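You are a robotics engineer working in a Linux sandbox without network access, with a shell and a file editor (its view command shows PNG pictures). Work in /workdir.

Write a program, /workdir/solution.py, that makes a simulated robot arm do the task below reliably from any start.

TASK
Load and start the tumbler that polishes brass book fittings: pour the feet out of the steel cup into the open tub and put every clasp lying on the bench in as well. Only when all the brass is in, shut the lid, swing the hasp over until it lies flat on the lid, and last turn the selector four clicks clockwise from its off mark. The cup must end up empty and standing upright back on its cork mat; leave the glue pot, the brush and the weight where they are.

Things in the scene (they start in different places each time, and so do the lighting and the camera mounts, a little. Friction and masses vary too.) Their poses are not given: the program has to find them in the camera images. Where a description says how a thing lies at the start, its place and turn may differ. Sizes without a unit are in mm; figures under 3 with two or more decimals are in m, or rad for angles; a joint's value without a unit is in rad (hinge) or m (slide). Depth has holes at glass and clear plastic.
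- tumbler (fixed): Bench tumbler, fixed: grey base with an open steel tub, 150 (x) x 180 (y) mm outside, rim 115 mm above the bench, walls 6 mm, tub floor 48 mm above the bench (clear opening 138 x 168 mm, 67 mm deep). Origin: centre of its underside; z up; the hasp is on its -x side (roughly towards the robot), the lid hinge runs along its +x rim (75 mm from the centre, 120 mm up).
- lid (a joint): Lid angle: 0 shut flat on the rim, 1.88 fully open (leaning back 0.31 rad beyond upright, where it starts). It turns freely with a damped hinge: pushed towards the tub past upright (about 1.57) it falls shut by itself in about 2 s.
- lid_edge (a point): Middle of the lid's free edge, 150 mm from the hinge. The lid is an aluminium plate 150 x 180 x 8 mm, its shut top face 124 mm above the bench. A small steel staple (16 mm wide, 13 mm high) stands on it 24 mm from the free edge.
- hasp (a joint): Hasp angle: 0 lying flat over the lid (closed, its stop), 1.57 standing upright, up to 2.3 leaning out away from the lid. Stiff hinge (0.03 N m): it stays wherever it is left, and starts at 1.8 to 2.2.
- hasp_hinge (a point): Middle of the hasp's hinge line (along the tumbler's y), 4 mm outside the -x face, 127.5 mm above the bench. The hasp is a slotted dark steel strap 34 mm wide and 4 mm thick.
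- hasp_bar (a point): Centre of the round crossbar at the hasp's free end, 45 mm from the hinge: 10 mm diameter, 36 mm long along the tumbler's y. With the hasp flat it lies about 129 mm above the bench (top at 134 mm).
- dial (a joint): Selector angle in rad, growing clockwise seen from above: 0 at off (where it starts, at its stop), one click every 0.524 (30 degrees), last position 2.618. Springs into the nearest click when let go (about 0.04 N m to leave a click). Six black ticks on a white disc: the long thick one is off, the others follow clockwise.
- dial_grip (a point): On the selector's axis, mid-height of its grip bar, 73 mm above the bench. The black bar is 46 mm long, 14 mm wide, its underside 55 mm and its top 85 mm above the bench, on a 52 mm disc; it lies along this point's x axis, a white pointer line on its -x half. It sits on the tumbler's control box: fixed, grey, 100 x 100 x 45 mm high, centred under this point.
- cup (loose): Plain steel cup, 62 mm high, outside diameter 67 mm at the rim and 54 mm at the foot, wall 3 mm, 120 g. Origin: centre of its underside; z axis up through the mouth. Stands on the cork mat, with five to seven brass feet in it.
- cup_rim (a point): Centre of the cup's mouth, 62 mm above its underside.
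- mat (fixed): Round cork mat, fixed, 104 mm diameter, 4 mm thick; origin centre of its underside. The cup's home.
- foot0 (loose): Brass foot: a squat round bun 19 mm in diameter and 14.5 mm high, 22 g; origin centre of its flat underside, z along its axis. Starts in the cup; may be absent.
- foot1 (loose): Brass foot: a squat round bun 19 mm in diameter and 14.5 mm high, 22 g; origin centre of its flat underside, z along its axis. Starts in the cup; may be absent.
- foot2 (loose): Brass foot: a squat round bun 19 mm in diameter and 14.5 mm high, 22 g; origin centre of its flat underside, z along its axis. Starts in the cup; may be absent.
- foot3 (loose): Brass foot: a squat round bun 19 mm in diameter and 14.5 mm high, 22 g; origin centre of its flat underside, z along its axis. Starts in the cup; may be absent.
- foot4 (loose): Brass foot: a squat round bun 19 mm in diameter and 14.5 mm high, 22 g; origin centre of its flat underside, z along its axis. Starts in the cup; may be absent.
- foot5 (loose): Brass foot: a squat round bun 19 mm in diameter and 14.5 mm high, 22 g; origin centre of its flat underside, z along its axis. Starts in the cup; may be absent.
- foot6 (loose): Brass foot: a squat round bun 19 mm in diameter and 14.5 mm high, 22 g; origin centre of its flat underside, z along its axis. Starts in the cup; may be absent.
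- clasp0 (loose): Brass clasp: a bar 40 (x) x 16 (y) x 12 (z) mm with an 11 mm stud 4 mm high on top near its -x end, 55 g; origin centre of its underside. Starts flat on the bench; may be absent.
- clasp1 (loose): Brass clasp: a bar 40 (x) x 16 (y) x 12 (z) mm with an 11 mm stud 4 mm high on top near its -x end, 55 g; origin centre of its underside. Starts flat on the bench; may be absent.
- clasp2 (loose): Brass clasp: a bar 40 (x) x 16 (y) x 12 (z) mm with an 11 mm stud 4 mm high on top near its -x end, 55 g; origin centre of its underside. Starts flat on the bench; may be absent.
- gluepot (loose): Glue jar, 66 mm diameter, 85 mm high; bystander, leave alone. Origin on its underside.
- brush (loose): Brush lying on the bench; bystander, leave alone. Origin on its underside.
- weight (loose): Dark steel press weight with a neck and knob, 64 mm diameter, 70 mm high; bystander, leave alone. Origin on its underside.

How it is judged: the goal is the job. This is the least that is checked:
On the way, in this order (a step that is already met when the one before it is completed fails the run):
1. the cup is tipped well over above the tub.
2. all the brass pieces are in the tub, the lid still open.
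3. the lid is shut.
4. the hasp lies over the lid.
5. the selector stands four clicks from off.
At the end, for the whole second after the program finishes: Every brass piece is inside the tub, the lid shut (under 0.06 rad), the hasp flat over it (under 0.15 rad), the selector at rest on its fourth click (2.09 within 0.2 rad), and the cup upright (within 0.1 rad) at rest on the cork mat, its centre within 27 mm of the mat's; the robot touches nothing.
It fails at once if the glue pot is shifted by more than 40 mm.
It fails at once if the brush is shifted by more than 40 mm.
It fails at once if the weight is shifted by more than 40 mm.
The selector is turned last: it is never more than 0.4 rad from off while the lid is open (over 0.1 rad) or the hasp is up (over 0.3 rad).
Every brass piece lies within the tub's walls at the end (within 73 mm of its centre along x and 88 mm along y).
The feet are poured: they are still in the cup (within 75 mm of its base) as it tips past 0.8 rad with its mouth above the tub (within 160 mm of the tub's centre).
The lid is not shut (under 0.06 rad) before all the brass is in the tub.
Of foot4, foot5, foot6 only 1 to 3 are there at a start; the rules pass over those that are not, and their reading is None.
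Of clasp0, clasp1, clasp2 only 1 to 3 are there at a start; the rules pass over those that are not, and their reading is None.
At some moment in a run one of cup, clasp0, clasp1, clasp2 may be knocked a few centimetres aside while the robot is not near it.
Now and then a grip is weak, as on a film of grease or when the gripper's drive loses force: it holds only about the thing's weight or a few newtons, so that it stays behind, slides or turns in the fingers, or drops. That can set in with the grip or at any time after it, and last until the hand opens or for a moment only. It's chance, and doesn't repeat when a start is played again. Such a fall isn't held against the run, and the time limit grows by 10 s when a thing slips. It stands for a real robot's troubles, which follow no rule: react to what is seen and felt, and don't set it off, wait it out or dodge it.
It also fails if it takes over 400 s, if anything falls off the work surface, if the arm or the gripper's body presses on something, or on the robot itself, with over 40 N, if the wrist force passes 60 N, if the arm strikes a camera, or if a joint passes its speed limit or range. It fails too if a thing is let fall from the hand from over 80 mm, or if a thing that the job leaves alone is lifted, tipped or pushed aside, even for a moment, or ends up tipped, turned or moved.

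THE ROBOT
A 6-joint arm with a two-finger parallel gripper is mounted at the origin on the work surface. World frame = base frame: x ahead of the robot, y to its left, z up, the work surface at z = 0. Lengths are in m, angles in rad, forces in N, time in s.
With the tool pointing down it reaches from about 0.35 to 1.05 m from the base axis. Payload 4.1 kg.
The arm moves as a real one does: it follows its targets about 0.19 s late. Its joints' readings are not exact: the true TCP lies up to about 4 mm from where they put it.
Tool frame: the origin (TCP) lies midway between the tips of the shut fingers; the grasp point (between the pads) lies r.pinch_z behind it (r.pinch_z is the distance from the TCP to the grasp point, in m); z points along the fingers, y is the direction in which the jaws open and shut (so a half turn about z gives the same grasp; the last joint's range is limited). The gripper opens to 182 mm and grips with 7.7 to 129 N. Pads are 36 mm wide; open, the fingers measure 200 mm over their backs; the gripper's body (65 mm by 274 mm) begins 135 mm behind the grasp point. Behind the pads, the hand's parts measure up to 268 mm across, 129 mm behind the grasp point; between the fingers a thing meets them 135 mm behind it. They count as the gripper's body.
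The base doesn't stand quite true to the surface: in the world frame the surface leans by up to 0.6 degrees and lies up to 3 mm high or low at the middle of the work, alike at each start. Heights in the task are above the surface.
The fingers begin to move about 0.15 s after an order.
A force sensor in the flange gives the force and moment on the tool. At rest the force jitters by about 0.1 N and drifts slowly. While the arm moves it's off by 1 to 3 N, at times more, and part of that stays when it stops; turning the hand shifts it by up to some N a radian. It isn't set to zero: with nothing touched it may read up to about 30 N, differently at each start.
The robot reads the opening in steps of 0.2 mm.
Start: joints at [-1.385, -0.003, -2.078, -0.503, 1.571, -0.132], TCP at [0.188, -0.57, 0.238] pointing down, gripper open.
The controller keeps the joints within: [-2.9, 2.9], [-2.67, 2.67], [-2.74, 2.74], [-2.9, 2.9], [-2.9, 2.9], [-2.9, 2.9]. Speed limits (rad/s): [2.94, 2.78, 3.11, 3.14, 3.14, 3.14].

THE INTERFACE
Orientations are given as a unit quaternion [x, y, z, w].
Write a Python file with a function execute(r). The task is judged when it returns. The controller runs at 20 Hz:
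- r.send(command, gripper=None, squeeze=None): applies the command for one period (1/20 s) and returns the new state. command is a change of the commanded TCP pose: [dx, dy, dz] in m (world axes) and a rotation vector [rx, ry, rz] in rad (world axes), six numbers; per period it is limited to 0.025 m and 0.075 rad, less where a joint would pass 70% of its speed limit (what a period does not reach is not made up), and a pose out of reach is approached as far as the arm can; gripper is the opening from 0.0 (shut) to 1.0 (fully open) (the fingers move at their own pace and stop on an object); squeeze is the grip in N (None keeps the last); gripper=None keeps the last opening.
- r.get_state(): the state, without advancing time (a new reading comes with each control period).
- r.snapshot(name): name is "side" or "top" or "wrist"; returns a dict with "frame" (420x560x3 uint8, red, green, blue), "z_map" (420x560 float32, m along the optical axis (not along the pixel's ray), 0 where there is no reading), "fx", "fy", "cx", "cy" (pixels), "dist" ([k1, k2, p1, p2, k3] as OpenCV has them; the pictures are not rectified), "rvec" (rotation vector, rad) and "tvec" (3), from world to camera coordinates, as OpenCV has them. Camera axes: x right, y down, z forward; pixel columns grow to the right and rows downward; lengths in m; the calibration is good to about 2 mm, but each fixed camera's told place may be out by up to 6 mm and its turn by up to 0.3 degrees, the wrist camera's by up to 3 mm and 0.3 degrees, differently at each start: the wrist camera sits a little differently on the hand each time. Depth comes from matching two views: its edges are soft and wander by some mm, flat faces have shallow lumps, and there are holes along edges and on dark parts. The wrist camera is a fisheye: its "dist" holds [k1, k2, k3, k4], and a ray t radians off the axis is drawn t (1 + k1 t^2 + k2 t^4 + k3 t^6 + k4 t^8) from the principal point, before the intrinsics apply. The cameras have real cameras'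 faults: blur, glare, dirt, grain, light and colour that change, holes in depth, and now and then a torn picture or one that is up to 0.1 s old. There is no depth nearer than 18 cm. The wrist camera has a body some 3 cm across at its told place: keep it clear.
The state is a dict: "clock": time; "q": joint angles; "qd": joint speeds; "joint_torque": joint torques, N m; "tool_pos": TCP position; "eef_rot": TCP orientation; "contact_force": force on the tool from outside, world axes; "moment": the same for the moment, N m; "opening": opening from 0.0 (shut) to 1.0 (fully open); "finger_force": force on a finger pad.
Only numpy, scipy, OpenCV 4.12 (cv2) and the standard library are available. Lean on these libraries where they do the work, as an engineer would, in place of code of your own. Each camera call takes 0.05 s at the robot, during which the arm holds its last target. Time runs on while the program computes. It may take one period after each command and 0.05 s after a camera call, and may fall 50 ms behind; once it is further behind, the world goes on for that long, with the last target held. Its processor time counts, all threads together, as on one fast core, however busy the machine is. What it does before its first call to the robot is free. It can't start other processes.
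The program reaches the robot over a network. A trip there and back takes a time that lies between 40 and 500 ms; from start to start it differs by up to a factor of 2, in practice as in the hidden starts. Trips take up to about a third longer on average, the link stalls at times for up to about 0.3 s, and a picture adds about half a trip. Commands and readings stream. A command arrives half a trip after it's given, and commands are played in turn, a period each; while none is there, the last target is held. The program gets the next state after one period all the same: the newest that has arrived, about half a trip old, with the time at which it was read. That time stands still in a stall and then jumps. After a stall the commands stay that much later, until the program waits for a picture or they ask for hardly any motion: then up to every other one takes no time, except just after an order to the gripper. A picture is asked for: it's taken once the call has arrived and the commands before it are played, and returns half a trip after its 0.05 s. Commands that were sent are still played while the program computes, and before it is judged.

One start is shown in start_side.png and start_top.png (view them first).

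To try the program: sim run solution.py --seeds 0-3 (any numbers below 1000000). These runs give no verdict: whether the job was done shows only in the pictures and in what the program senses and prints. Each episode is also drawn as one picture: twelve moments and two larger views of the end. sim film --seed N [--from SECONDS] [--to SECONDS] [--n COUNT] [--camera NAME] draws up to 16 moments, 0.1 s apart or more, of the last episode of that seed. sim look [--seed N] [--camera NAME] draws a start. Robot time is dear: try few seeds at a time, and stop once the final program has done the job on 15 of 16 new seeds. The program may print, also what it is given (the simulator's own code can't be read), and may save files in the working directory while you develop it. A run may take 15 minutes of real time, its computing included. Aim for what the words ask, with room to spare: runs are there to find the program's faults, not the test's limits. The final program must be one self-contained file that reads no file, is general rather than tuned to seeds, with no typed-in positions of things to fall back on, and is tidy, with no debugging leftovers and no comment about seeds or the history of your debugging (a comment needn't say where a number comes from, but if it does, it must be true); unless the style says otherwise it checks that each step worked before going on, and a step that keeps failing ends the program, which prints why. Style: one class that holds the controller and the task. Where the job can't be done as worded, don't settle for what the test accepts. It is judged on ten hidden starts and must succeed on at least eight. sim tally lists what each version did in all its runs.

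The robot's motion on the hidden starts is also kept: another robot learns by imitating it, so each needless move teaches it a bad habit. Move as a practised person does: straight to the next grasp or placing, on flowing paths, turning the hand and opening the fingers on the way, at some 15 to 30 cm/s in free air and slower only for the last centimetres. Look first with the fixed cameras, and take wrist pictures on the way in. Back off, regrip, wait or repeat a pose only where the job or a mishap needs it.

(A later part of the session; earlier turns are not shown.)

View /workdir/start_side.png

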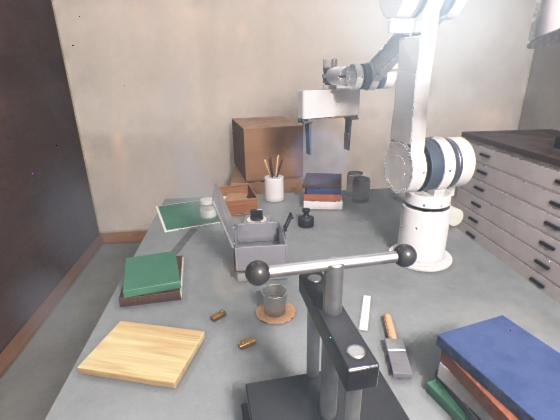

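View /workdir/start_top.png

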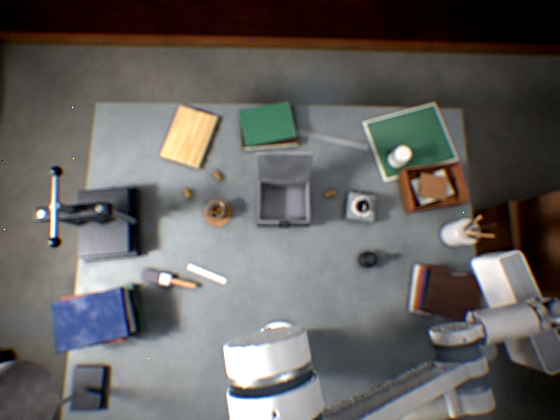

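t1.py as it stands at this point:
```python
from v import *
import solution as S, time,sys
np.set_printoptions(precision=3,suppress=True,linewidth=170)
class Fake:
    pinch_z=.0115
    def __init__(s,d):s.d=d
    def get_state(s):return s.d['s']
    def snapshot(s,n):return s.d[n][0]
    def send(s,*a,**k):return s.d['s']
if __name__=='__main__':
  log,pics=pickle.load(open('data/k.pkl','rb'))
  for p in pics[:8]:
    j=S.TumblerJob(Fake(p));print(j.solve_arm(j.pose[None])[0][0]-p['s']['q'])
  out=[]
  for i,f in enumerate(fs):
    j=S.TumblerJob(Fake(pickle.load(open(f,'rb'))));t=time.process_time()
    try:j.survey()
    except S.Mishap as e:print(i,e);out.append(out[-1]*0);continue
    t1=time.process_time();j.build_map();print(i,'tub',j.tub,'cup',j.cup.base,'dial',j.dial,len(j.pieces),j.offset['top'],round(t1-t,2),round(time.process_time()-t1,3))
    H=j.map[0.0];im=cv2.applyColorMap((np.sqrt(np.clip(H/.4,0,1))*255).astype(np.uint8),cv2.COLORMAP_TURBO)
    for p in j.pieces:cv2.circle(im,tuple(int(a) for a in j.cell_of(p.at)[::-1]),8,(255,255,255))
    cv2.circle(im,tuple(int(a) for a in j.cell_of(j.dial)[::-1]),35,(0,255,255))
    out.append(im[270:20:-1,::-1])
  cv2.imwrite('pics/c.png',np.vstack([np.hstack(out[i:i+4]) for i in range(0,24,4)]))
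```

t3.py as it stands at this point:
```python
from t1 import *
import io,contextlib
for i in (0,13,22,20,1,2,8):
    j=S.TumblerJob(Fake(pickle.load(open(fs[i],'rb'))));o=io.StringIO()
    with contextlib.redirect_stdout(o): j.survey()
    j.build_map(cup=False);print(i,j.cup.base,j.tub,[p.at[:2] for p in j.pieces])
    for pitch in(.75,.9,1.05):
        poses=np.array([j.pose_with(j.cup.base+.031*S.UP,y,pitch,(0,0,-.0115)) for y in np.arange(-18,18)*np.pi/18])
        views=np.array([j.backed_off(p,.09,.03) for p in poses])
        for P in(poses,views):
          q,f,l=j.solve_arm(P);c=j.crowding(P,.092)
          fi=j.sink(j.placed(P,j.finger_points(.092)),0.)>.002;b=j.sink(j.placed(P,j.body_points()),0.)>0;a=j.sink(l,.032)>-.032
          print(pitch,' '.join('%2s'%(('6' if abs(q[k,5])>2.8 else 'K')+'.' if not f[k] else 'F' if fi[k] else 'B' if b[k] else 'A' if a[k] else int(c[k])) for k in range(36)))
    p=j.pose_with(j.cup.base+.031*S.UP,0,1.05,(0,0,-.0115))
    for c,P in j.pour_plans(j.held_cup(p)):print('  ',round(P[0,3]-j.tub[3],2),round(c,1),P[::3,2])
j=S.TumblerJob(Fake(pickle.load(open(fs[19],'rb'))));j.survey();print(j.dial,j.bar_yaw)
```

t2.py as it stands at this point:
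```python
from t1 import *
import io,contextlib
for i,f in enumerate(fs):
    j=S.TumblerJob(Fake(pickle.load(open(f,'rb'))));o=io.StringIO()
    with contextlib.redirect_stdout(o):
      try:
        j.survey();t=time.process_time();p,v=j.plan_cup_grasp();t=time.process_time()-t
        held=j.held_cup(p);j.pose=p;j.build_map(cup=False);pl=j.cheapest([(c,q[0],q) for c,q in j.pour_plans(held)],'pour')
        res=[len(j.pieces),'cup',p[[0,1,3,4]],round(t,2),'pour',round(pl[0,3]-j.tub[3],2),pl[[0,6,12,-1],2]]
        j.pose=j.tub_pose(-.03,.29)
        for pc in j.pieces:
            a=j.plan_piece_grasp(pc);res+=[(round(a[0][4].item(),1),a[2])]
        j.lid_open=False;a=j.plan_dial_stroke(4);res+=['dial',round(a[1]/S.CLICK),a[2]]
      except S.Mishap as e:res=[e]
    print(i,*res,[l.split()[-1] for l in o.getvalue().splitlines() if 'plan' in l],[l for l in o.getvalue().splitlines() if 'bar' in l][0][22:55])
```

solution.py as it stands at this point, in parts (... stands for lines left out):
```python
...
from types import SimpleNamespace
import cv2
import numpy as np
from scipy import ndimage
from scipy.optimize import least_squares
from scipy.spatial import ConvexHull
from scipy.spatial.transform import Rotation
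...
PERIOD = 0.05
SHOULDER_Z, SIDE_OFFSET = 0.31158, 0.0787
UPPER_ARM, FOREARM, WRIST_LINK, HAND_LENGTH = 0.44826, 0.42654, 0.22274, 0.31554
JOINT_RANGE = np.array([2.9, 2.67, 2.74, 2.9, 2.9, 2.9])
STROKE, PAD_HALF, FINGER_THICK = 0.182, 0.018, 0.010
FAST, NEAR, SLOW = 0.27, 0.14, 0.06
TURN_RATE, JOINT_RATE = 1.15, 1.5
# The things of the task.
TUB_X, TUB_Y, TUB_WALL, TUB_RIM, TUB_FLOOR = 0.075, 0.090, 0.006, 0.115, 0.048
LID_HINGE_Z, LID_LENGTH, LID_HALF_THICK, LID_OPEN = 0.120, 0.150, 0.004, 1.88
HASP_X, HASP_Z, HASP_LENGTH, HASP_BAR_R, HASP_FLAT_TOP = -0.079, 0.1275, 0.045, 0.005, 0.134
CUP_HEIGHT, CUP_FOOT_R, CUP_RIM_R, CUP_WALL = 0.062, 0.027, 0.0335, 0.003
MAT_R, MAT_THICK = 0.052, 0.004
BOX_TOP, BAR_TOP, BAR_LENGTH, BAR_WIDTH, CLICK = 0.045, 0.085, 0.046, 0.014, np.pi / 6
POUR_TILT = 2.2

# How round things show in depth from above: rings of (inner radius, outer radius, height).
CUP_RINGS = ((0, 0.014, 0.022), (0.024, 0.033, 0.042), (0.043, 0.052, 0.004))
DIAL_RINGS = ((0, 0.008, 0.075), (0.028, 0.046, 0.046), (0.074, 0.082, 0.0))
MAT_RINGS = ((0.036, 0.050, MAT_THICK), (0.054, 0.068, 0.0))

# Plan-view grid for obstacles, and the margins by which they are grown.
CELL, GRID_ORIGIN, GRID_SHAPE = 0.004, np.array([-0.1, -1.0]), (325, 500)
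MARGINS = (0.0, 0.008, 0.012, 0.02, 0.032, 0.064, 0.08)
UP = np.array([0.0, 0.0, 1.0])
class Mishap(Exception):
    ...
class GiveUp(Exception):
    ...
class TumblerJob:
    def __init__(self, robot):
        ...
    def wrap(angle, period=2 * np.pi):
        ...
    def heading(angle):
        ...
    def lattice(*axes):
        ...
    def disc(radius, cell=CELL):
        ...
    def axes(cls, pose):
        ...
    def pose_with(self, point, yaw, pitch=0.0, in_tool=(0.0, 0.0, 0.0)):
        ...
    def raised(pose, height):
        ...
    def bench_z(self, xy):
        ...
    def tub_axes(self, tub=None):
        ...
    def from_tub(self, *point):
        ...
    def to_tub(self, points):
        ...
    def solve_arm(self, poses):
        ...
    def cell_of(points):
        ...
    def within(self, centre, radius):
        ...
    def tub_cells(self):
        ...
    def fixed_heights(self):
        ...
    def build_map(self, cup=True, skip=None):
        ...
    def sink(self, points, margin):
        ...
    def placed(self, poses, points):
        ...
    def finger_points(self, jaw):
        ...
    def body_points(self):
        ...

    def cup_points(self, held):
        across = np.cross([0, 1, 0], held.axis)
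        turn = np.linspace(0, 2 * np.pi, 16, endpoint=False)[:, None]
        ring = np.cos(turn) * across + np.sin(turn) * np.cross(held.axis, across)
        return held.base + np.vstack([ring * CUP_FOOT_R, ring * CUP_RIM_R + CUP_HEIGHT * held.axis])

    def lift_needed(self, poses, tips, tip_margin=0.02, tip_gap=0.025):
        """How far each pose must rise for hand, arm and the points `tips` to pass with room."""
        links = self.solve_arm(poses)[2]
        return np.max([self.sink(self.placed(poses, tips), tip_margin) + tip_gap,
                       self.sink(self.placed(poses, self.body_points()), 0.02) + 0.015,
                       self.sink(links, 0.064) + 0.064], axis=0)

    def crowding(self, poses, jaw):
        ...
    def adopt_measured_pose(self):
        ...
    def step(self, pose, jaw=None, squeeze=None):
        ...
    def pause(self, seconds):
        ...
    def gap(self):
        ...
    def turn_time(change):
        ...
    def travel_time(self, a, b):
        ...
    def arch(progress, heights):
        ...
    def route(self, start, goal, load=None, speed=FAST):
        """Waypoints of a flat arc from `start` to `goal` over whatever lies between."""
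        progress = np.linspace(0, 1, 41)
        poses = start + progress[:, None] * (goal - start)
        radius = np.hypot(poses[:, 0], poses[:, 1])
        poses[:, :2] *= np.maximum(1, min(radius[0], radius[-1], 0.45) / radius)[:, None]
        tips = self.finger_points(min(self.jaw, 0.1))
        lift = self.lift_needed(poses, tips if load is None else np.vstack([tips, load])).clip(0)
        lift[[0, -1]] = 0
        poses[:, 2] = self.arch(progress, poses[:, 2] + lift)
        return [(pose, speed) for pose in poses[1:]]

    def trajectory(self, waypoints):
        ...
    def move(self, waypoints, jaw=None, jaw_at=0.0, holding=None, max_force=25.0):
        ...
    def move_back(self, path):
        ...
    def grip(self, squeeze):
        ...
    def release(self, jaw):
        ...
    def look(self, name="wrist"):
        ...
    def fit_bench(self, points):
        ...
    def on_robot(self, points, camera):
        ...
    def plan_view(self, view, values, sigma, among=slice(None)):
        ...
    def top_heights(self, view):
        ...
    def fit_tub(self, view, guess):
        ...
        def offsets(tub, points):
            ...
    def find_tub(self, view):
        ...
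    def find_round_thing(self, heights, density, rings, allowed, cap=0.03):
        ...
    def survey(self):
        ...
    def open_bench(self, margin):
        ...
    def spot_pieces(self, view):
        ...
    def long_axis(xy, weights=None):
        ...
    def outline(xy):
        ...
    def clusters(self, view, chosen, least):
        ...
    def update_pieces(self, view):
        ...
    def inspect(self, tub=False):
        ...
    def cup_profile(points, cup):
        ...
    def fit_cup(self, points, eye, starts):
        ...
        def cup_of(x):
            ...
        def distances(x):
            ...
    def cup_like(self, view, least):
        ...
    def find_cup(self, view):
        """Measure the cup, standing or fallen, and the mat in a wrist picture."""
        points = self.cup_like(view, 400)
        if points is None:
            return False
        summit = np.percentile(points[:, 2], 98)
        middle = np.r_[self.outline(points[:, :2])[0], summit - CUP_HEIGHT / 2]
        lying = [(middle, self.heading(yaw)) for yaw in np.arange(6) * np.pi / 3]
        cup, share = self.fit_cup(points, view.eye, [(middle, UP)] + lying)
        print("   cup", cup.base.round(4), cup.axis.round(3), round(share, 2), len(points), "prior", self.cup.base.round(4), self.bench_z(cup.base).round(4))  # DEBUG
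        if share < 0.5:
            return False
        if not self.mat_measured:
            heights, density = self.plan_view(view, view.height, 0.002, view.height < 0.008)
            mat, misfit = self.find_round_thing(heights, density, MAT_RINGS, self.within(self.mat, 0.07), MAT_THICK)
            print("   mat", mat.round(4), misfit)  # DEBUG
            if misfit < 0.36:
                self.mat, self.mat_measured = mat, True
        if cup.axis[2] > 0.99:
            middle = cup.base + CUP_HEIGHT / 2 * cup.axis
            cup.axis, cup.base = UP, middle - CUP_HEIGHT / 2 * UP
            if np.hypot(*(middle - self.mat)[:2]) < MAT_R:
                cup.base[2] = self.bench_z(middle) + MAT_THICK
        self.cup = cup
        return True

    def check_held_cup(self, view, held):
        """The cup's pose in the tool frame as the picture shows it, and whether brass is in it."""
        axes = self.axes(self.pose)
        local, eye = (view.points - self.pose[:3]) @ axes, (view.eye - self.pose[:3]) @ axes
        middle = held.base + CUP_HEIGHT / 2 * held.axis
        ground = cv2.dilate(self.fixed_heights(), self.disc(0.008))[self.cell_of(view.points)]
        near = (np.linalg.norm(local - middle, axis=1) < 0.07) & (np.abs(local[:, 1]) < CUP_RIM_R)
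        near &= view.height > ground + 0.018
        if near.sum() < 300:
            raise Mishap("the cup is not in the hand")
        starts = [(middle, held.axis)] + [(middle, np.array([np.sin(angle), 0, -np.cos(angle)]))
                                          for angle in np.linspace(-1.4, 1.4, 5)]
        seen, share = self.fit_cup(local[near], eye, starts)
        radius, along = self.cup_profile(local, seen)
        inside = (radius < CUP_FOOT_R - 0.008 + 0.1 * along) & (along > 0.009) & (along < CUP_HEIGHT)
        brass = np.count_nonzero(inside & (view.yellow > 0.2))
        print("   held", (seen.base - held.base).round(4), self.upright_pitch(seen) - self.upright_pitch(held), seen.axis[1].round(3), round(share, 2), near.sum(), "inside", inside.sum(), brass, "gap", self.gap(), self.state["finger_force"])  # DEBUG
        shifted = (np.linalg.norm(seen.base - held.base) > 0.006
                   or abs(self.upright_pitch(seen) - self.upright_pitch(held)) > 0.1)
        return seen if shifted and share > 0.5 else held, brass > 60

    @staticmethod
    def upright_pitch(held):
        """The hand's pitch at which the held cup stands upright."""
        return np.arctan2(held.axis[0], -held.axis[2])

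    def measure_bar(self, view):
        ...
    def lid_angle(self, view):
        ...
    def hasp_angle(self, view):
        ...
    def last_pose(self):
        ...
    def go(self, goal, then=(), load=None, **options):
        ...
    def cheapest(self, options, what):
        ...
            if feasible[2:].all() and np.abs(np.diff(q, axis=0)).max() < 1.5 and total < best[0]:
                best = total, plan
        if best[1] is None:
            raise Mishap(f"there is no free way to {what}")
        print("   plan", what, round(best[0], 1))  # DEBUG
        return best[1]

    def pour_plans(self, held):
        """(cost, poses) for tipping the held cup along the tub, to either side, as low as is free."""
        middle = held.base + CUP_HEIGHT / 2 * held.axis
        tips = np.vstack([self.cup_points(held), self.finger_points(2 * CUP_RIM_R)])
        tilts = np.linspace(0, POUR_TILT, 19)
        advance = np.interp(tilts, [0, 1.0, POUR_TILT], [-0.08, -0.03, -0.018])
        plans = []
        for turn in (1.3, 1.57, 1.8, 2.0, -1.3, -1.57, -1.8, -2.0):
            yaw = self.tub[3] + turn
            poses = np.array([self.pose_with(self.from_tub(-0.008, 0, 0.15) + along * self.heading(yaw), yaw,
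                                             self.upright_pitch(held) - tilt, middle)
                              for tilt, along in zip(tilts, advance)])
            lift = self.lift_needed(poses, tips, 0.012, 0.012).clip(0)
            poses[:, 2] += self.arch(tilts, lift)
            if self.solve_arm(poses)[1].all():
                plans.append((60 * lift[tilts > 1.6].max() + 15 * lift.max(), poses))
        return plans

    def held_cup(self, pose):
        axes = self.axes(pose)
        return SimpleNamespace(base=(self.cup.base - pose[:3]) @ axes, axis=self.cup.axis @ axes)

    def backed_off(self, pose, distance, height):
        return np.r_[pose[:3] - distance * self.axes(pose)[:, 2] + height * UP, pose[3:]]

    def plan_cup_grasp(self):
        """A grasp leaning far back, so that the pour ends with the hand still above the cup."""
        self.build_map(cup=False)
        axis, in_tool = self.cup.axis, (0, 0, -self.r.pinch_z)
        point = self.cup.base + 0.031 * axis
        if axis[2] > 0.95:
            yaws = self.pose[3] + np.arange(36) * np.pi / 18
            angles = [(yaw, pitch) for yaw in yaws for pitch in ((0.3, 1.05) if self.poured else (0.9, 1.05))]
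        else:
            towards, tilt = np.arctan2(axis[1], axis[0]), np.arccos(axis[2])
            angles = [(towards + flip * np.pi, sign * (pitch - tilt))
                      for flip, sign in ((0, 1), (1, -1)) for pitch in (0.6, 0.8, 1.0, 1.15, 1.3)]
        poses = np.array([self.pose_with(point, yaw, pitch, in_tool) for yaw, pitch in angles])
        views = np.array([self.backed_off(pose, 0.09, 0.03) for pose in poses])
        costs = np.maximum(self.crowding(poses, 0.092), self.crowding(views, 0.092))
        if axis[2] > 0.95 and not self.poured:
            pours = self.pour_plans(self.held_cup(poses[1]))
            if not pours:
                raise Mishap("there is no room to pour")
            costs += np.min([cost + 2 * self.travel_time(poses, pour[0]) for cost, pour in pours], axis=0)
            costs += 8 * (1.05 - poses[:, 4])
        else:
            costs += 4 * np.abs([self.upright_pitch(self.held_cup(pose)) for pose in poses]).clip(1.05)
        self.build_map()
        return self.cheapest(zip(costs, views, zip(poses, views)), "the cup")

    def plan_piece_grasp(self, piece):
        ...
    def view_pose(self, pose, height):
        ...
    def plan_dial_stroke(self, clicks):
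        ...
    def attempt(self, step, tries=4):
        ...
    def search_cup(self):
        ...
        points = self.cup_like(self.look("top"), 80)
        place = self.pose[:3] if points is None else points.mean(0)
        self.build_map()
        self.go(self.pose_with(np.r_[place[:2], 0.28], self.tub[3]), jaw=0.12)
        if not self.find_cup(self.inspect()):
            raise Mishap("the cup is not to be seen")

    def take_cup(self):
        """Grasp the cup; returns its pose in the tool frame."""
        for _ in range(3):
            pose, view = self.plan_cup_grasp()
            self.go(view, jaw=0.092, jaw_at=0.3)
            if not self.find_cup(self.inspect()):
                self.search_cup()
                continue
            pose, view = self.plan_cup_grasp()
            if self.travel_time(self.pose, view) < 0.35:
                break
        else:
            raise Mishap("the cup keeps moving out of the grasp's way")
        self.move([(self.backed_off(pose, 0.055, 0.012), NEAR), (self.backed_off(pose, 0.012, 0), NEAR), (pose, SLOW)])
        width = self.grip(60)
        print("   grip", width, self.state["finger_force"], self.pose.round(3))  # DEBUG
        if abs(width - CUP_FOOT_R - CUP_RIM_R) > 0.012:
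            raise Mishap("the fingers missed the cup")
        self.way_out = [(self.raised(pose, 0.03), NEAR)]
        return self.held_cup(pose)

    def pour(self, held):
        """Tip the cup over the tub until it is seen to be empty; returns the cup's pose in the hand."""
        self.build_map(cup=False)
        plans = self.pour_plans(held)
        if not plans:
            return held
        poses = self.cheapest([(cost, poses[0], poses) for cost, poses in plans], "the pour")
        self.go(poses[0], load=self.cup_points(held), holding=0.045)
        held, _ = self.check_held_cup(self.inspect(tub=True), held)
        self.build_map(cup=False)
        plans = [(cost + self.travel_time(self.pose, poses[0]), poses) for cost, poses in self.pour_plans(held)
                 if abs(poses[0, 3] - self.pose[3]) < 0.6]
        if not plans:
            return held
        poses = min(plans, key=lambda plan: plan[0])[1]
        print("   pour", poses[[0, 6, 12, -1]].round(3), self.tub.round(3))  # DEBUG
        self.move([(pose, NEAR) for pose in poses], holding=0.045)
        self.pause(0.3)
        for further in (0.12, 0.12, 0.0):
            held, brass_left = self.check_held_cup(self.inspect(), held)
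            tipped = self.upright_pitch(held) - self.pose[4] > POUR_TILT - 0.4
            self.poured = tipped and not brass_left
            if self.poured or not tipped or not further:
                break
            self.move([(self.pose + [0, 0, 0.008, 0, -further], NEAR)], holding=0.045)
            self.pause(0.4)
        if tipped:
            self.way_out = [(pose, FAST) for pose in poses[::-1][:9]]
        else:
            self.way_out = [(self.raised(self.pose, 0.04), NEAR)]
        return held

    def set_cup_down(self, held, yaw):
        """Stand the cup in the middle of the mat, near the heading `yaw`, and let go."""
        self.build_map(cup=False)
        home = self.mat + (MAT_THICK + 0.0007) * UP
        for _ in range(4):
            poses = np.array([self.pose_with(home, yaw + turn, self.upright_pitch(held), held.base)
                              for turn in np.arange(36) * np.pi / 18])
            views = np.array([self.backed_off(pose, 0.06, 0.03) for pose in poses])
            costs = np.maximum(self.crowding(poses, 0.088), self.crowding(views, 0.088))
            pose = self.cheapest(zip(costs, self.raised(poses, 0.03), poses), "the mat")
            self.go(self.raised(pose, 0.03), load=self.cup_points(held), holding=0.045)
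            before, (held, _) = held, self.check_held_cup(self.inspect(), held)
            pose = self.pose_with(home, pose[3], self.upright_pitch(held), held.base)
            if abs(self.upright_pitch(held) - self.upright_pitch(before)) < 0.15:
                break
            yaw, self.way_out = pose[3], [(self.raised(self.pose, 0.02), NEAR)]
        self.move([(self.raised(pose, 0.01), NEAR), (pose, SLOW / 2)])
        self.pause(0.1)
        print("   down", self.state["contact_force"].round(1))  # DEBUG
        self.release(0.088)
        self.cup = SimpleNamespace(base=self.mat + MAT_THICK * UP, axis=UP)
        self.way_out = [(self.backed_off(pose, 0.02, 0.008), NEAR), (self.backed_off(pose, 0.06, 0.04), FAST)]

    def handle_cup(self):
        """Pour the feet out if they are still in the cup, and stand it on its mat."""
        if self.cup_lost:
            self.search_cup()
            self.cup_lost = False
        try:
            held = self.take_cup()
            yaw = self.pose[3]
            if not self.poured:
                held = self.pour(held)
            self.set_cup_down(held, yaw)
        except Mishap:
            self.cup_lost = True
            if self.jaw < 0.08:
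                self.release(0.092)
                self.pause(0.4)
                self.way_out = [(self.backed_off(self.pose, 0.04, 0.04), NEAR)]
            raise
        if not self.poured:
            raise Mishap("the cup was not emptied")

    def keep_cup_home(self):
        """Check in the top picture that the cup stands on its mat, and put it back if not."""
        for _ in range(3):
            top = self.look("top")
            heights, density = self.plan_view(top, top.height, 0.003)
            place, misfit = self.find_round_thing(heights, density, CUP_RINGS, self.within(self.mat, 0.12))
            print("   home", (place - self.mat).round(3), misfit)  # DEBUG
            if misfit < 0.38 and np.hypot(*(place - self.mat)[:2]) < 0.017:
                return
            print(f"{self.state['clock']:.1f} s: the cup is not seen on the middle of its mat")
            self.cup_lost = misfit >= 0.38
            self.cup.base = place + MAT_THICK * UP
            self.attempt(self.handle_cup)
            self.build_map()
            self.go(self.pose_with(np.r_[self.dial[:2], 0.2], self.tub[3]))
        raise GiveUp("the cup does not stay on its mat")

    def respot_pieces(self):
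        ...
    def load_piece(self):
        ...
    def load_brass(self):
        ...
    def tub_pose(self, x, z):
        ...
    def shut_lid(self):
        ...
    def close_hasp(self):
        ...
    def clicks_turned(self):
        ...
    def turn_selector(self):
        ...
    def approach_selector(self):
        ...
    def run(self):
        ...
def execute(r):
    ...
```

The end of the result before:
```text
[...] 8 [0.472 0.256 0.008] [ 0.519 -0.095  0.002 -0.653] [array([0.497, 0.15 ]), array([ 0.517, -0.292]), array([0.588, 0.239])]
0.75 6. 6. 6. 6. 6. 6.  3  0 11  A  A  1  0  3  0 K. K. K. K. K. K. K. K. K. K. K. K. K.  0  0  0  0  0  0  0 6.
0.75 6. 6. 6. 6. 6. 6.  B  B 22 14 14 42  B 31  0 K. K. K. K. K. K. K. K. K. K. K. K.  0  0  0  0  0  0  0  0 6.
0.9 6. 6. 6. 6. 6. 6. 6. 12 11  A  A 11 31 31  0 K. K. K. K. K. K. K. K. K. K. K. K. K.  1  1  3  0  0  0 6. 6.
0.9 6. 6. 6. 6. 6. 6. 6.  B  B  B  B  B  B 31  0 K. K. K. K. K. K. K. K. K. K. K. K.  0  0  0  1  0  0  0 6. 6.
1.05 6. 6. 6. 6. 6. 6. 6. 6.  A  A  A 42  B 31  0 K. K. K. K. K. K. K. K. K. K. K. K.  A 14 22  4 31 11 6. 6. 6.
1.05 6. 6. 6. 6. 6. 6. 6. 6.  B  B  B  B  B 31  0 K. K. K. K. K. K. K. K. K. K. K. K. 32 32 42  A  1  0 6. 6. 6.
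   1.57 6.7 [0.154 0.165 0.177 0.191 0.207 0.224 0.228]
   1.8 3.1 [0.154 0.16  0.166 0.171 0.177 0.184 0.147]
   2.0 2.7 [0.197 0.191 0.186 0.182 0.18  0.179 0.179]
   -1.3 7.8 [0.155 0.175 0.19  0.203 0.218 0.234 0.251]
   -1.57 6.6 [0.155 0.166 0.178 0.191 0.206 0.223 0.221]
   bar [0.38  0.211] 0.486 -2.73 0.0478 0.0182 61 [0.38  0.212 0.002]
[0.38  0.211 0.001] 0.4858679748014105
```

```bash
cd /workdir; cat > edlib.py <<'E'
s=open('/workdir/solution.py').read()
def rep(a,b):
    global s
    assert s.count(a)==1,(s.count(a),a)
    s=s.replace(a,b)
def fn(name,new):
    "replace a whole method"
    global s
    import re
    i=s.index('    def %s('%name); m=re.compile(r'\n\n(    def |    @|    # ---|\ndef )').search(s,i)
    s=s[:i]+new.strip('\n')+s[m.start():]
def save(): open('/workdir/solution.py','w').write(s)
E
cat > ed.py <<'E'
from edlib import *
fn('lift_needed','''
    def lift_needed(self, poses, tips, margin=0.02, tip_gap=0.025):
        """How far each pose must rise for hand, arm and the points `tips` to pass with room."""
        links = self.solve_arm(poses)[2]
        return np.max([self.sink(self.placed(poses, tips), margin) + tip_gap,
                       self.sink(self.placed(poses, self.body_points()), margin) + 0.014,
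                       self.sink(links, 0.064) + 0.064], axis=0)
''')
fn('pour_plans','''
    def pour_plans(self, held):
        """(cost, poses) for tipping the held cup along the tub, to either side, as low as is free."""
        middle, upright = held.base + CUP_HEIGHT / 2 * held.axis, self.upright_pitch(held)
        tips = np.vstack([self.cup_points(held), self.finger_points(2 * CUP_RIM_R)])
        tilts = np.linspace(0, POUR_TILT, 19)
        advance = np.interp(tilts, [0, 1.1, POUR_TILT], [-0.085, -0.012, 0.004])
        plans = []
        for turn in (1.25, 1.45, 1.65, 1.85, -1.25, -1.45, -1.65, -1.85):
            towards = self.tub[3] + turn
            poses = np.array([self.pose_with(self.from_tub(-0.012, 0, 0.15) + along * self.heading(towards),
                                             towards + np.pi * (upright < 0), upright - np.sign(upright) * tilt, middle)
                              for tilt, along in zip(tilts, advance)])
            lift = self.lift_needed(poses, tips, 0.012, 0.012).clip(0)
            poses[:, 2] += self.arch(tilts, lift)
            q, feasible, _ = self.solve_arm(poses)
            if feasible.all():
                strain = (0.5 - np.sin(q[:, 4]).min()).clip(0)
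                plans.append((60 * lift[tilts > 1.6].max() + 15 * lift.max() + 10 * strain, poses))
        return plans
''')
fn('plan_cup_grasp','''
    def cup_view(self, grasp):
        """Where to look at the cup on the way to `grasp`: more from above if the camera ends up low."""
        if grasp[4] > 0:
            return self.backed_off(grasp, 0.085, 0.04)
        steeper = grasp * [1, 1, 1, 1, 0.55]
        view = self.backed_off(steeper, 0.1, 0.02)
        view[:3] -= 0.02 * self.axes(steeper)[:, 0]
        return view

    def cup_crowding(self, grasps):
        """The worst crowding on the way from each view of the cup to its grasp."""
        views = np.array([self.cup_view(pose) for pose in grasps])
        lined_up = np.array([self.backed_off(pose, 0.045, 0.02) for pose in grasps])
        return np.max([self.crowding(poses, CUP_JAW) for poses in (grasps, lined_up, views)], axis=0), views

    def plan_cup_grasp(self, yaws=None):
        """A grasp leaning far back, so that the pour ends with the hand still above the cup."""
        self.build_map(cup=False)
        axis, in_tool = self.cup.axis, (0, 0, -self.r.pinch_z)
        point = self.cup.base + 0.031 * axis
        if axis[2] > 0.95:
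            pitches = (0.0, 0.4) if self.poured else (1.05, 0.9, 0.75, -1.05, -0.9, -0.75)
            angles = self.lattice(pitches, np.arange(24) * np.pi / 12 if yaws is None else yaws)
        else:
            towards, tilt = np.arctan2(axis[1], axis[0]), np.arccos(axis[2])
            angles = [(sign * (upright - tilt), towards + np.pi * (sign < 0))
                      for sign in (1, -1) for upright in (0.6, 0.8, 1.0, 1.15, 1.3)]
        poses = np.array([self.pose_with(point, yaw, pitch, in_tool) for pitch, yaw in angles])
        costs, views = self.cup_crowding(poses)
        if axis[2] > 0.95 and not self.poured:
            for pitch in pitches:
                same = poses[:, 4] == pitch
                pours = self.pour_plans(self.held_cup(poses[same][0])) if np.isfinite(costs[same]).any() else []
                costs[same] += np.min([np.full(same.sum(), np.inf)] + [
                    cost + 2 * self.travel_time(poses[same], pour[0]) for cost, pour in pours], axis=0)
        else:
            costs += 4 * np.abs([self.upright_pitch(self.held_cup(pose)) for pose in poses]).clip(1.05)
        self.build_map()
        return self.cheapest(zip(costs, views, zip(poses, views)), "the cup")
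''')
rep("POUR_TILT = 2.2\n","POUR_TILT, CUP_JAW = 2.2, 0.09\n")
fn('take_cup','''
    def take_cup(self):
        """Grasp the cup; returns its pose in the tool frame."""
        for _ in range(3):
            pose, view = self.plan_cup_grasp()
            self.go(view, jaw=CUP_JAW, jaw_at=0.3)
            expected = self.cup.base
            if not self.find_cup(self.inspect()):
                self.search_cup()
                continue
            pose, view = self.plan_cup_grasp([pose[3]] if np.linalg.norm(self.cup.base - expected) < 0.015 else None)
            if self.travel_time(self.pose, view) < 0.3:
                break
        else:
            raise Mishap("the cup keeps moving out of the grasp's way")
        self.move([(self.backed_off(pose, 0.045, 0.02), FAST), (self.backed_off(pose, 0.012, 0), NEAR), (pose, SLOW)])
        width = self.grip(60)
        print("   grip", width, self.state["finger_force"], self.pose.round(3))  # DEBUG
        if abs(width - CUP_FOOT_R - CUP_RIM_R) > 0.012:
            raise Mishap("the fingers missed the cup")
        self.way_out = [(self.raised(pose, 0.03), NEAR)]
        return self.held_cup(pose)
''')
rep("""        if cup.axis[2] > 0.99:
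""","""        if cup.axis[2] > 0.985:
""")
rep("""        radius, along = self.cup_profile(local, seen)
        inside = (radius < CUP_FOOT_R - 0.008 + 0.1 * along) & (along > 0.009) & (along < CUP_HEIGHT)
        brass = np.count_nonzero(inside & (view.yellow > 0.2))
""","")
rep(''', "inside", inside.sum(), brass, "gap"''',''', "gap"''')
rep("""        return seen if shifted and share > 0.5 else held, brass > 60
""","""        return seen if shifted and share > 0.5 else held

    def brass_in_cup(self, view):
        radius, along = self.cup_profile(view.points, self.cup)
        inside = (radius < CUP_FOOT_R - 0.008 + 0.1 * along) & (along > 0.009) & (along < CUP_HEIGHT)
        print("   inside", inside.sum(), np.count_nonzero(inside & (view.yellow > 0.2)), ((radius<.022)&(along<.009)).sum())  # DEBUG
        return np.count_nonzero(inside & (view.yellow > 0.2)) > 50
""")
rep("as the picture shows it, and whether brass is in it.","as the picture shows it, if it has moved from `held`.")
fn('pour','''
    def pour(self, held):
        """Tip the cup over the tub; returns the cup's pose in the hand afterwards."""
        self.build_map(cup=False)
        plans = self.pour_plans(held)
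        if not plans:
            return held
        poses = self.cheapest([(cost, poses[0], poses) for cost, poses in plans], "the pour")
        self.go(poses[0], load=self.cup_points(held), holding=0.045)
        held = self.check_held_cup(self.inspect(tub=True), held)
        self.build_map(cup=False)
        plans = [(cost + 2 * self.travel_time(self.pose, poses[0]), poses) for cost, poses in self.pour_plans(held)
                 if abs(poses[0, 3] - self.pose[3]) < 0.5]
        if not plans:
            return held
        poses = min(plans, key=lambda plan: plan[0])[1]
        print("   pour", poses[[0, 6, 12, -1]].round(3), self.tub.round(3))  # DEBUG
        self.move([(pose, NEAR) for pose in poses], holding=0.045)
        self.pause(0.3)
        held = self.check_held_cup(self.inspect(), held)
        self.poured = abs(self.upright_pitch(held) - self.pose[4]) > POUR_TILT - 0.4
        if self.poured:
            self.way_out = [(pose, FAST) for pose in poses[::-1][:8]]
        else:
            self.way_out = [(self.raised(self.pose, 0.04), NEAR)]
        return held
''')
fn('set_cup_down','''
    def set_cup_down(self, held, yaw):
        """Stand the cup in the middle of the mat, let go, and draw back to where it can be seen."""
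        self.build_map(cup=False)
        home = self.mat + (MAT_THICK + 0.0007) * UP
        for _ in range(4):
            poses = np.array([self.pose_with(home, yaw + turn, self.upright_pitch(held), held.base)
                              for turn in np.arange(24) * np.pi / 12])
            pose = self.cheapest(zip(self.cup_crowding(poses)[0], self.raised(poses, 0.03), poses), "the mat")
            self.go(self.raised(pose, 0.03), load=self.cup_points(held), holding=0.045)
            before, held = held, self.check_held_cup(self.inspect(), held)
            pose = self.pose_with(home, pose[3], self.upright_pitch(held), held.base)
            if abs(self.upright_pitch(held) - self.upright_pitch(before)) < 0.15:
                break
            yaw, self.way_out = pose[3], [(self.raised(self.pose, 0.02), NEAR)]
        self.move([(self.raised(pose, 0.008), NEAR), (pose, SLOW / 2)])
        self.pause(0.1)
        print("   down", self.state["contact_force"].round(1))  # DEBUG
        self.release(CUP_JAW)
        self.cup = SimpleNamespace(base=self.mat + MAT_THICK * UP, axis=UP)
        self.way_out = [(self.backed_off(pose, 0.012, 0.004), NEAR), (self.backed_off(pose, 0.045, 0.03), FAST)]
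        self.build_map()
        views = np.array([self.pose_with(self.mat + 0.02 * UP, pose[3] + turn, pitch, (0.035, 0, 0.12))
                          for turn in (0, 0.4, -0.4, 0.8, -0.8) for pitch in (0.0, 0.3)])
        self.go(self.cheapest(zip(self.crowding(views, CUP_JAW), views, views), "a view of the cup"))
''')
fn('handle_cup','''
    def handle_cup(self):
        """Pour the feet out if they are still in the cup, and stand it on its mat."""
        if self.cup_lost:
            self.search_cup()
            self.cup_lost = False
        try:
            held = self.take_cup()
            yaw = self.pose[3]
            if not self.poured:
                held = self.pour(held)
            self.set_cup_down(held, yaw)
            view = self.inspect()
            if not self.find_cup(view):
                raise Mishap("the cup is not to be seen on its mat")
        except Mishap:
            self.cup_lost = True
            if self.jaw < CUP_JAW:
                self.release(CUP_JAW)
                self.pause(0.4)
                self.way_out = [(self.backed_off(self.pose, 0.04, 0.04), NEAR)]
            raise
        self.poured = self.poured and not self.brass_in_cup(view)
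        if not self.poured:
            raise Mishap("the cup was not emptied")
        if self.cup.axis[2] < 0.995 or np.hypot(*(self.cup.base - self.mat)[:2]) > 0.015:
            raise Mishap("the cup does not stand in the middle of its mat")
''')
save()
E
python3 ed.py; sed -i 's/round(pl\[0,3\]-j.tub\[3\],2)/round(pl[0,3]-j.tub[3],2)/; s/,\[l for l in o.getvalue().splitlines() if .bar. in l\]\[0\]\[22:55\]//' t2.py; OMP_NUM_THREADS=1 python3 t2.py
cat > t3.py <<'E'
from t1 import *
j=S.TumblerJob(Fake(pickle.load(open(fs[19],'rb'))));j.survey();print(j.dial,j.bar_yaw)
j.lid_open=False;j.build_map();j.pose=j.tub_pose(-.03,.29)
H=j.map[0.0];i,k=j.cell_of(j.dial);print((H[i-20:i+21:2,k-20:k+21:2]*1000).astype(int))
a=np.array([w for w,_ in j.route(j.pose,j.pose_with(j.dial+.126*S.UP,.48))]);print(j.solve_arm(a)[1])
E
python3 t3.py
```

```text
0 1 cup [ 0.514  0.325  0.262 -1.05 ] 0.09 pour 1.49 [0.154 0.16  0.171 0.147] (0.0, 0.04) dial 4 0.014 ['9.3', '4.3', '2.1', '1.2']
1 1 cup [ 0.462  0.361 -1.309 -0.9  ] 0.14 pour -1.29 [0.151 0.162 0.171 0.184] (0.0, 0.04) dial 4 0.014 ['10.6', '5.1', '2.2', '1.4']
2 3 cup [ 0.424  0.185 -2.094  0.75 ] 0.15 pour -1.65 [0.157 0.17  0.188 0.156] (0.0, 0.04) (0.0, 0.064) (0.0, 0.04) dial 4 0.014 ['7.6', '3.3', '2.2', '4.2', '2.2', '1.4']
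3 3 cup [ 0.574  0.2   -1.833  0.75 ] 0.15 pour -1.65 [0.147 0.16  0.177 0.146] (0.0, 0.04) (0.0, 0.04) (0.0, 0.064) dial 4 0.014 ['7.8', '3.6', '2.5', '2.1', '3.8', '1.3']
4 1 cup [ 0.399 -0.212 -1.047 -0.9  ] 0.14 pour -1.49 [0.149 0.159 0.175 0.145] (0.0, 0.04) dial 2 0.046 ['7.1', '4.3', '2.4', '9.8']
5 1 cup [ 0.38  -0.207 -1.571 -0.9  ] 0.14 pour -1.49 [0.147 0.157 0.173 0.144] (0.0, 0.052000000000000005) dial 2 0.046 ['6.4', '4.0', '4.4', '9.6']
6 2 cup [ 0.482 -0.327 -1.309 -0.9  ] 0.14 pour -1.49 [0.155 0.165 0.181 0.152] (0.0, 0.04) (0.0, 0.052000000000000005) dial 4 0.014 ['7.1', '4.3', '2.1', '6.3', '1.3']
7 2 cup [ 0.522  0.353  0.262 -1.05 ] 0.14 pour 1.49 [0.153 0.159 0.17  0.146] (0.0, 0.04) (0.0, 0.04) dial 4 0.014 ['9.9', '4.5', '3.0', '1.8', '1.4']
8 3 cup [ 0.463  0.251  0.524 -1.05 ] 0.15 pour 1.49 [0.155 0.16  0.171 0.147] (0.0, 0.04) (-0.2, 0.064) (0.0, 0.04) dial 4 0.014 ['9.4', '4.4', '1.6', '6.1', '2.2', '1.6']
9 3 cup [ 0.517 -0.235 -2.094 -1.05 ] 0.15 pour -1.49 [0.153 0.16  0.172 0.147] (0.0, 0.064) (0.0, 0.028) (0.0, 0.064) dial 4 0.014 ['7.0', '4.1', '4.2', '3.4', '6.0', '1.3']
10 1 cup [ 0.51  -0.388 -1.833  0.75 ] 0.14 pour -1.65 [0.147 0.16  0.177 0.145] (0.0, 0.04) dial 2 0.046 ['8.0', '4.4', '2.7', '9.4']
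11 3 cup [ 0.322 -0.39  -2.356  0.75 ] 0.15 pour -1.65 [0.148 0.161 0.178 0.147] (0.0, 0.064) (-0.2, 0.052000000000000005) (0.0, 0.04) dial 3 0.046 ['8.7', '4.8', '4.5', '11.2', '2.6', '8.9']
12 there is no free way to pour ['8.2']
13 3 cup [ 0.417  0.225  0.785 -1.05 ] 0.15 pour 1.49 [0.156 0.162 0.173 0.149] (0.0, 0.04) (0.0, 0.04) (0.0, 0.064) dial 4 0.014 ['8.9', '4.2', '2.2', '2.4', '3.9', '1.4']
14 3 cup [ 0.412 -0.271 -1.571 -0.9  ] 0.15 pour -1.49 [0.153 0.163 0.179 0.15 ] (0.0, 0.04) (0.0, 0.04) (0.0, 0.064) dial 4 0.014 ['6.4', '4.2', '2.9', '2.7', '5.6', '2.6']
15 3 cup [ 0.494  0.404 -0.    -1.05 ] 0.15 pour 1.49 [0.155 0.16  0.172 0.147] (0.0, 0.04) (0.0, 0.04) (0.0, 0.04) dial 4 0.014 ['10.5', '4.5', '1.9', '2.0', '2.2', '1.3']
16 1 cup [ 0.318 -0.382 -2.356  0.75 ] 0.14 pour -1.65 [0.152 0.165 0.183 0.151] (0.0, 0.04) dial 4 0.014 ['8.0', '4.4', '2.3', '1.3']
17 2 cup [ 0.559  0.255  1.047 -1.05 ] 0.14 pour 1.49 [0.153 0.159 0.17  0.146] (0.0, 0.04) (0.0, 0.04) dial 4 0.014 ['8.2', '3.5', '2.2', '2.3', '1.4']
18 2 cup [ 0.45  -0.339 -1.309 -0.9  ] 0.14 pour -1.49 [0.152 0.162 0.178 0.149] (0.0, 0.04) (-0.2, 0.028) dial 4 0.014 ['6.5', '4.3', '2.2', '7.1', '1.3']
19 there is no free way to the selector ['7.2', '4.6', '1.8', '2.6', '4.7']
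20 2 cup [ 0.467  0.295  0.524 -1.05 ] 0.13 pour 1.49 [0.148 0.154 0.165 0.141] (-0.2, 0.064) (0.0, 0.04) dial 4 0.014 ['9.1', '3.9', '9.6', '3.0', '1.3']
21 3 cup [ 0.566  0.2   -1.833  0.75 ] 0.15 pour -1.65 [0.152 0.164 0.182 0.15 ] (0.2, 0.04) (0.0, 0.04) (0.0, 0.04) dial 4 0.014 ['7.7', '3.4', '3.7', '2.5', '2.3', '1.4']
22 3 cup [ 0.47   0.368  0.    -1.05 ] 0.13 pour 1.29 [0.158 0.17  0.179 0.193] (0.0, 0.04) (0.0, 0.04) (0.0, 0.064) dial 4 0.014 ['11.1', '5.6', '2.4', '2.0', '4.2', '1.2']
23 3 cup [ 0.405 -0.213 -0.785 -1.05 ] 0.14 pour -1.49 [0.154 0.161 0.174 0.148] (0.0, 0.04) (0.0, 0.04) (0.0, 0.04) dial 4 0.014 ['6.6', '4.2', '3.0', '1.8', '2.8', '1.3']
   bar [0.38  0.211] 0.486 -2.73 0.0478 0.0182 61 [0.38  0.212 0.002]
[0.38  0.211 0.001] 0.4858679748014105
[[ 0  0  0  0  0  0  0  0  0  0  0  0  0  0  0  0  0  0  0  0  0]
 [ 0  0  0  0  0  0  0  0  0  0  0  0  0  0  0  0  0  0  0  0  0]
 [ 0  0  0  0  0  0  0  0  0  0  0  0  1  4  7  0  0  0  0  0  0]
 [ 0  0  0  0  0  0  0  0  0  0  2 16 24 33 21  6  0  0  0  0  0]
 [ 0  0  0  0  0  1  1  3 12 27 43 43 45 44 33 15  0  0  0  0  0]
 [ 0  0  0  3 12 19 38 38 44 44 44 44 45 45 35 15  0  0  0  0  0]
 [ 0  0  5 40 41 44 42 44 45 45 45 45 45 46 43 24  6  0  0  0  0]
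 [ 0  0 24 40 42 45 45 45 49 71 50 49 48 47 47 35 15  0  0  0  0]
 [ 0  0  4 36 41 43 44 46 63 81 61 57 54 51 50 40 19  3  0  0  0]
 [ 0  0  0 36 45 45 45 55 63 82 80 62 57 55 50 48 34  7  0  0  0]
 [ 0  0  0 25 45 48 49 57 60 81 82 67 59 56 51 48 41 21  0  0  0]
 [ 0  0  0  3 43 47 52 54 54 72 79 72 62 55 52 48 42 23  6  0  0]
 [ 0  0  0  3 38 45 49 52 52 59 76 71 62 54 51 47 42 25  8  0  0]
 [ 0  0  0  0 30 43 45 47 47 48 50 50 50 50 47 47 44 31  9  0  0]
 [ 0  0  0  0  8 43 46 43 43 44 47 43 47 47 45 44 41 31 10  0  0]
 [ 0  0  0  0  2 41 46 46 43 43 42 40 39 39 41 36 25 12  0  0  0]
 [ 0  0  0  0  0 34 42 44 43 42 37 29 14 13 17 21 15  0  0  0  0]
 [ 0  0  0  0  0  6 34 33 30 29  8  5  4  0  4  8  6  0  0  0  0]
 [ 0  0  0  0  0  0  8  8  4  4  0  0  0  0  0  0  0  0  0  0  0]
 [ 0  0  0  0  0  0  0  0  0  0  0  0  0  0  0  0  0  0  0  0  0]
 [ 0  0  0  0  0  0  0  0  0  0  0  0  0  0  0  0  0  0  0  0  0]]
[ True  True  True  True  True  True  True  True  True  True  True  True  True  True  True  True  True  True  True  True  True  True  True  True  True  True  True  True
  True  True  True  True  True  True  True  True  True  True  True  True]
```

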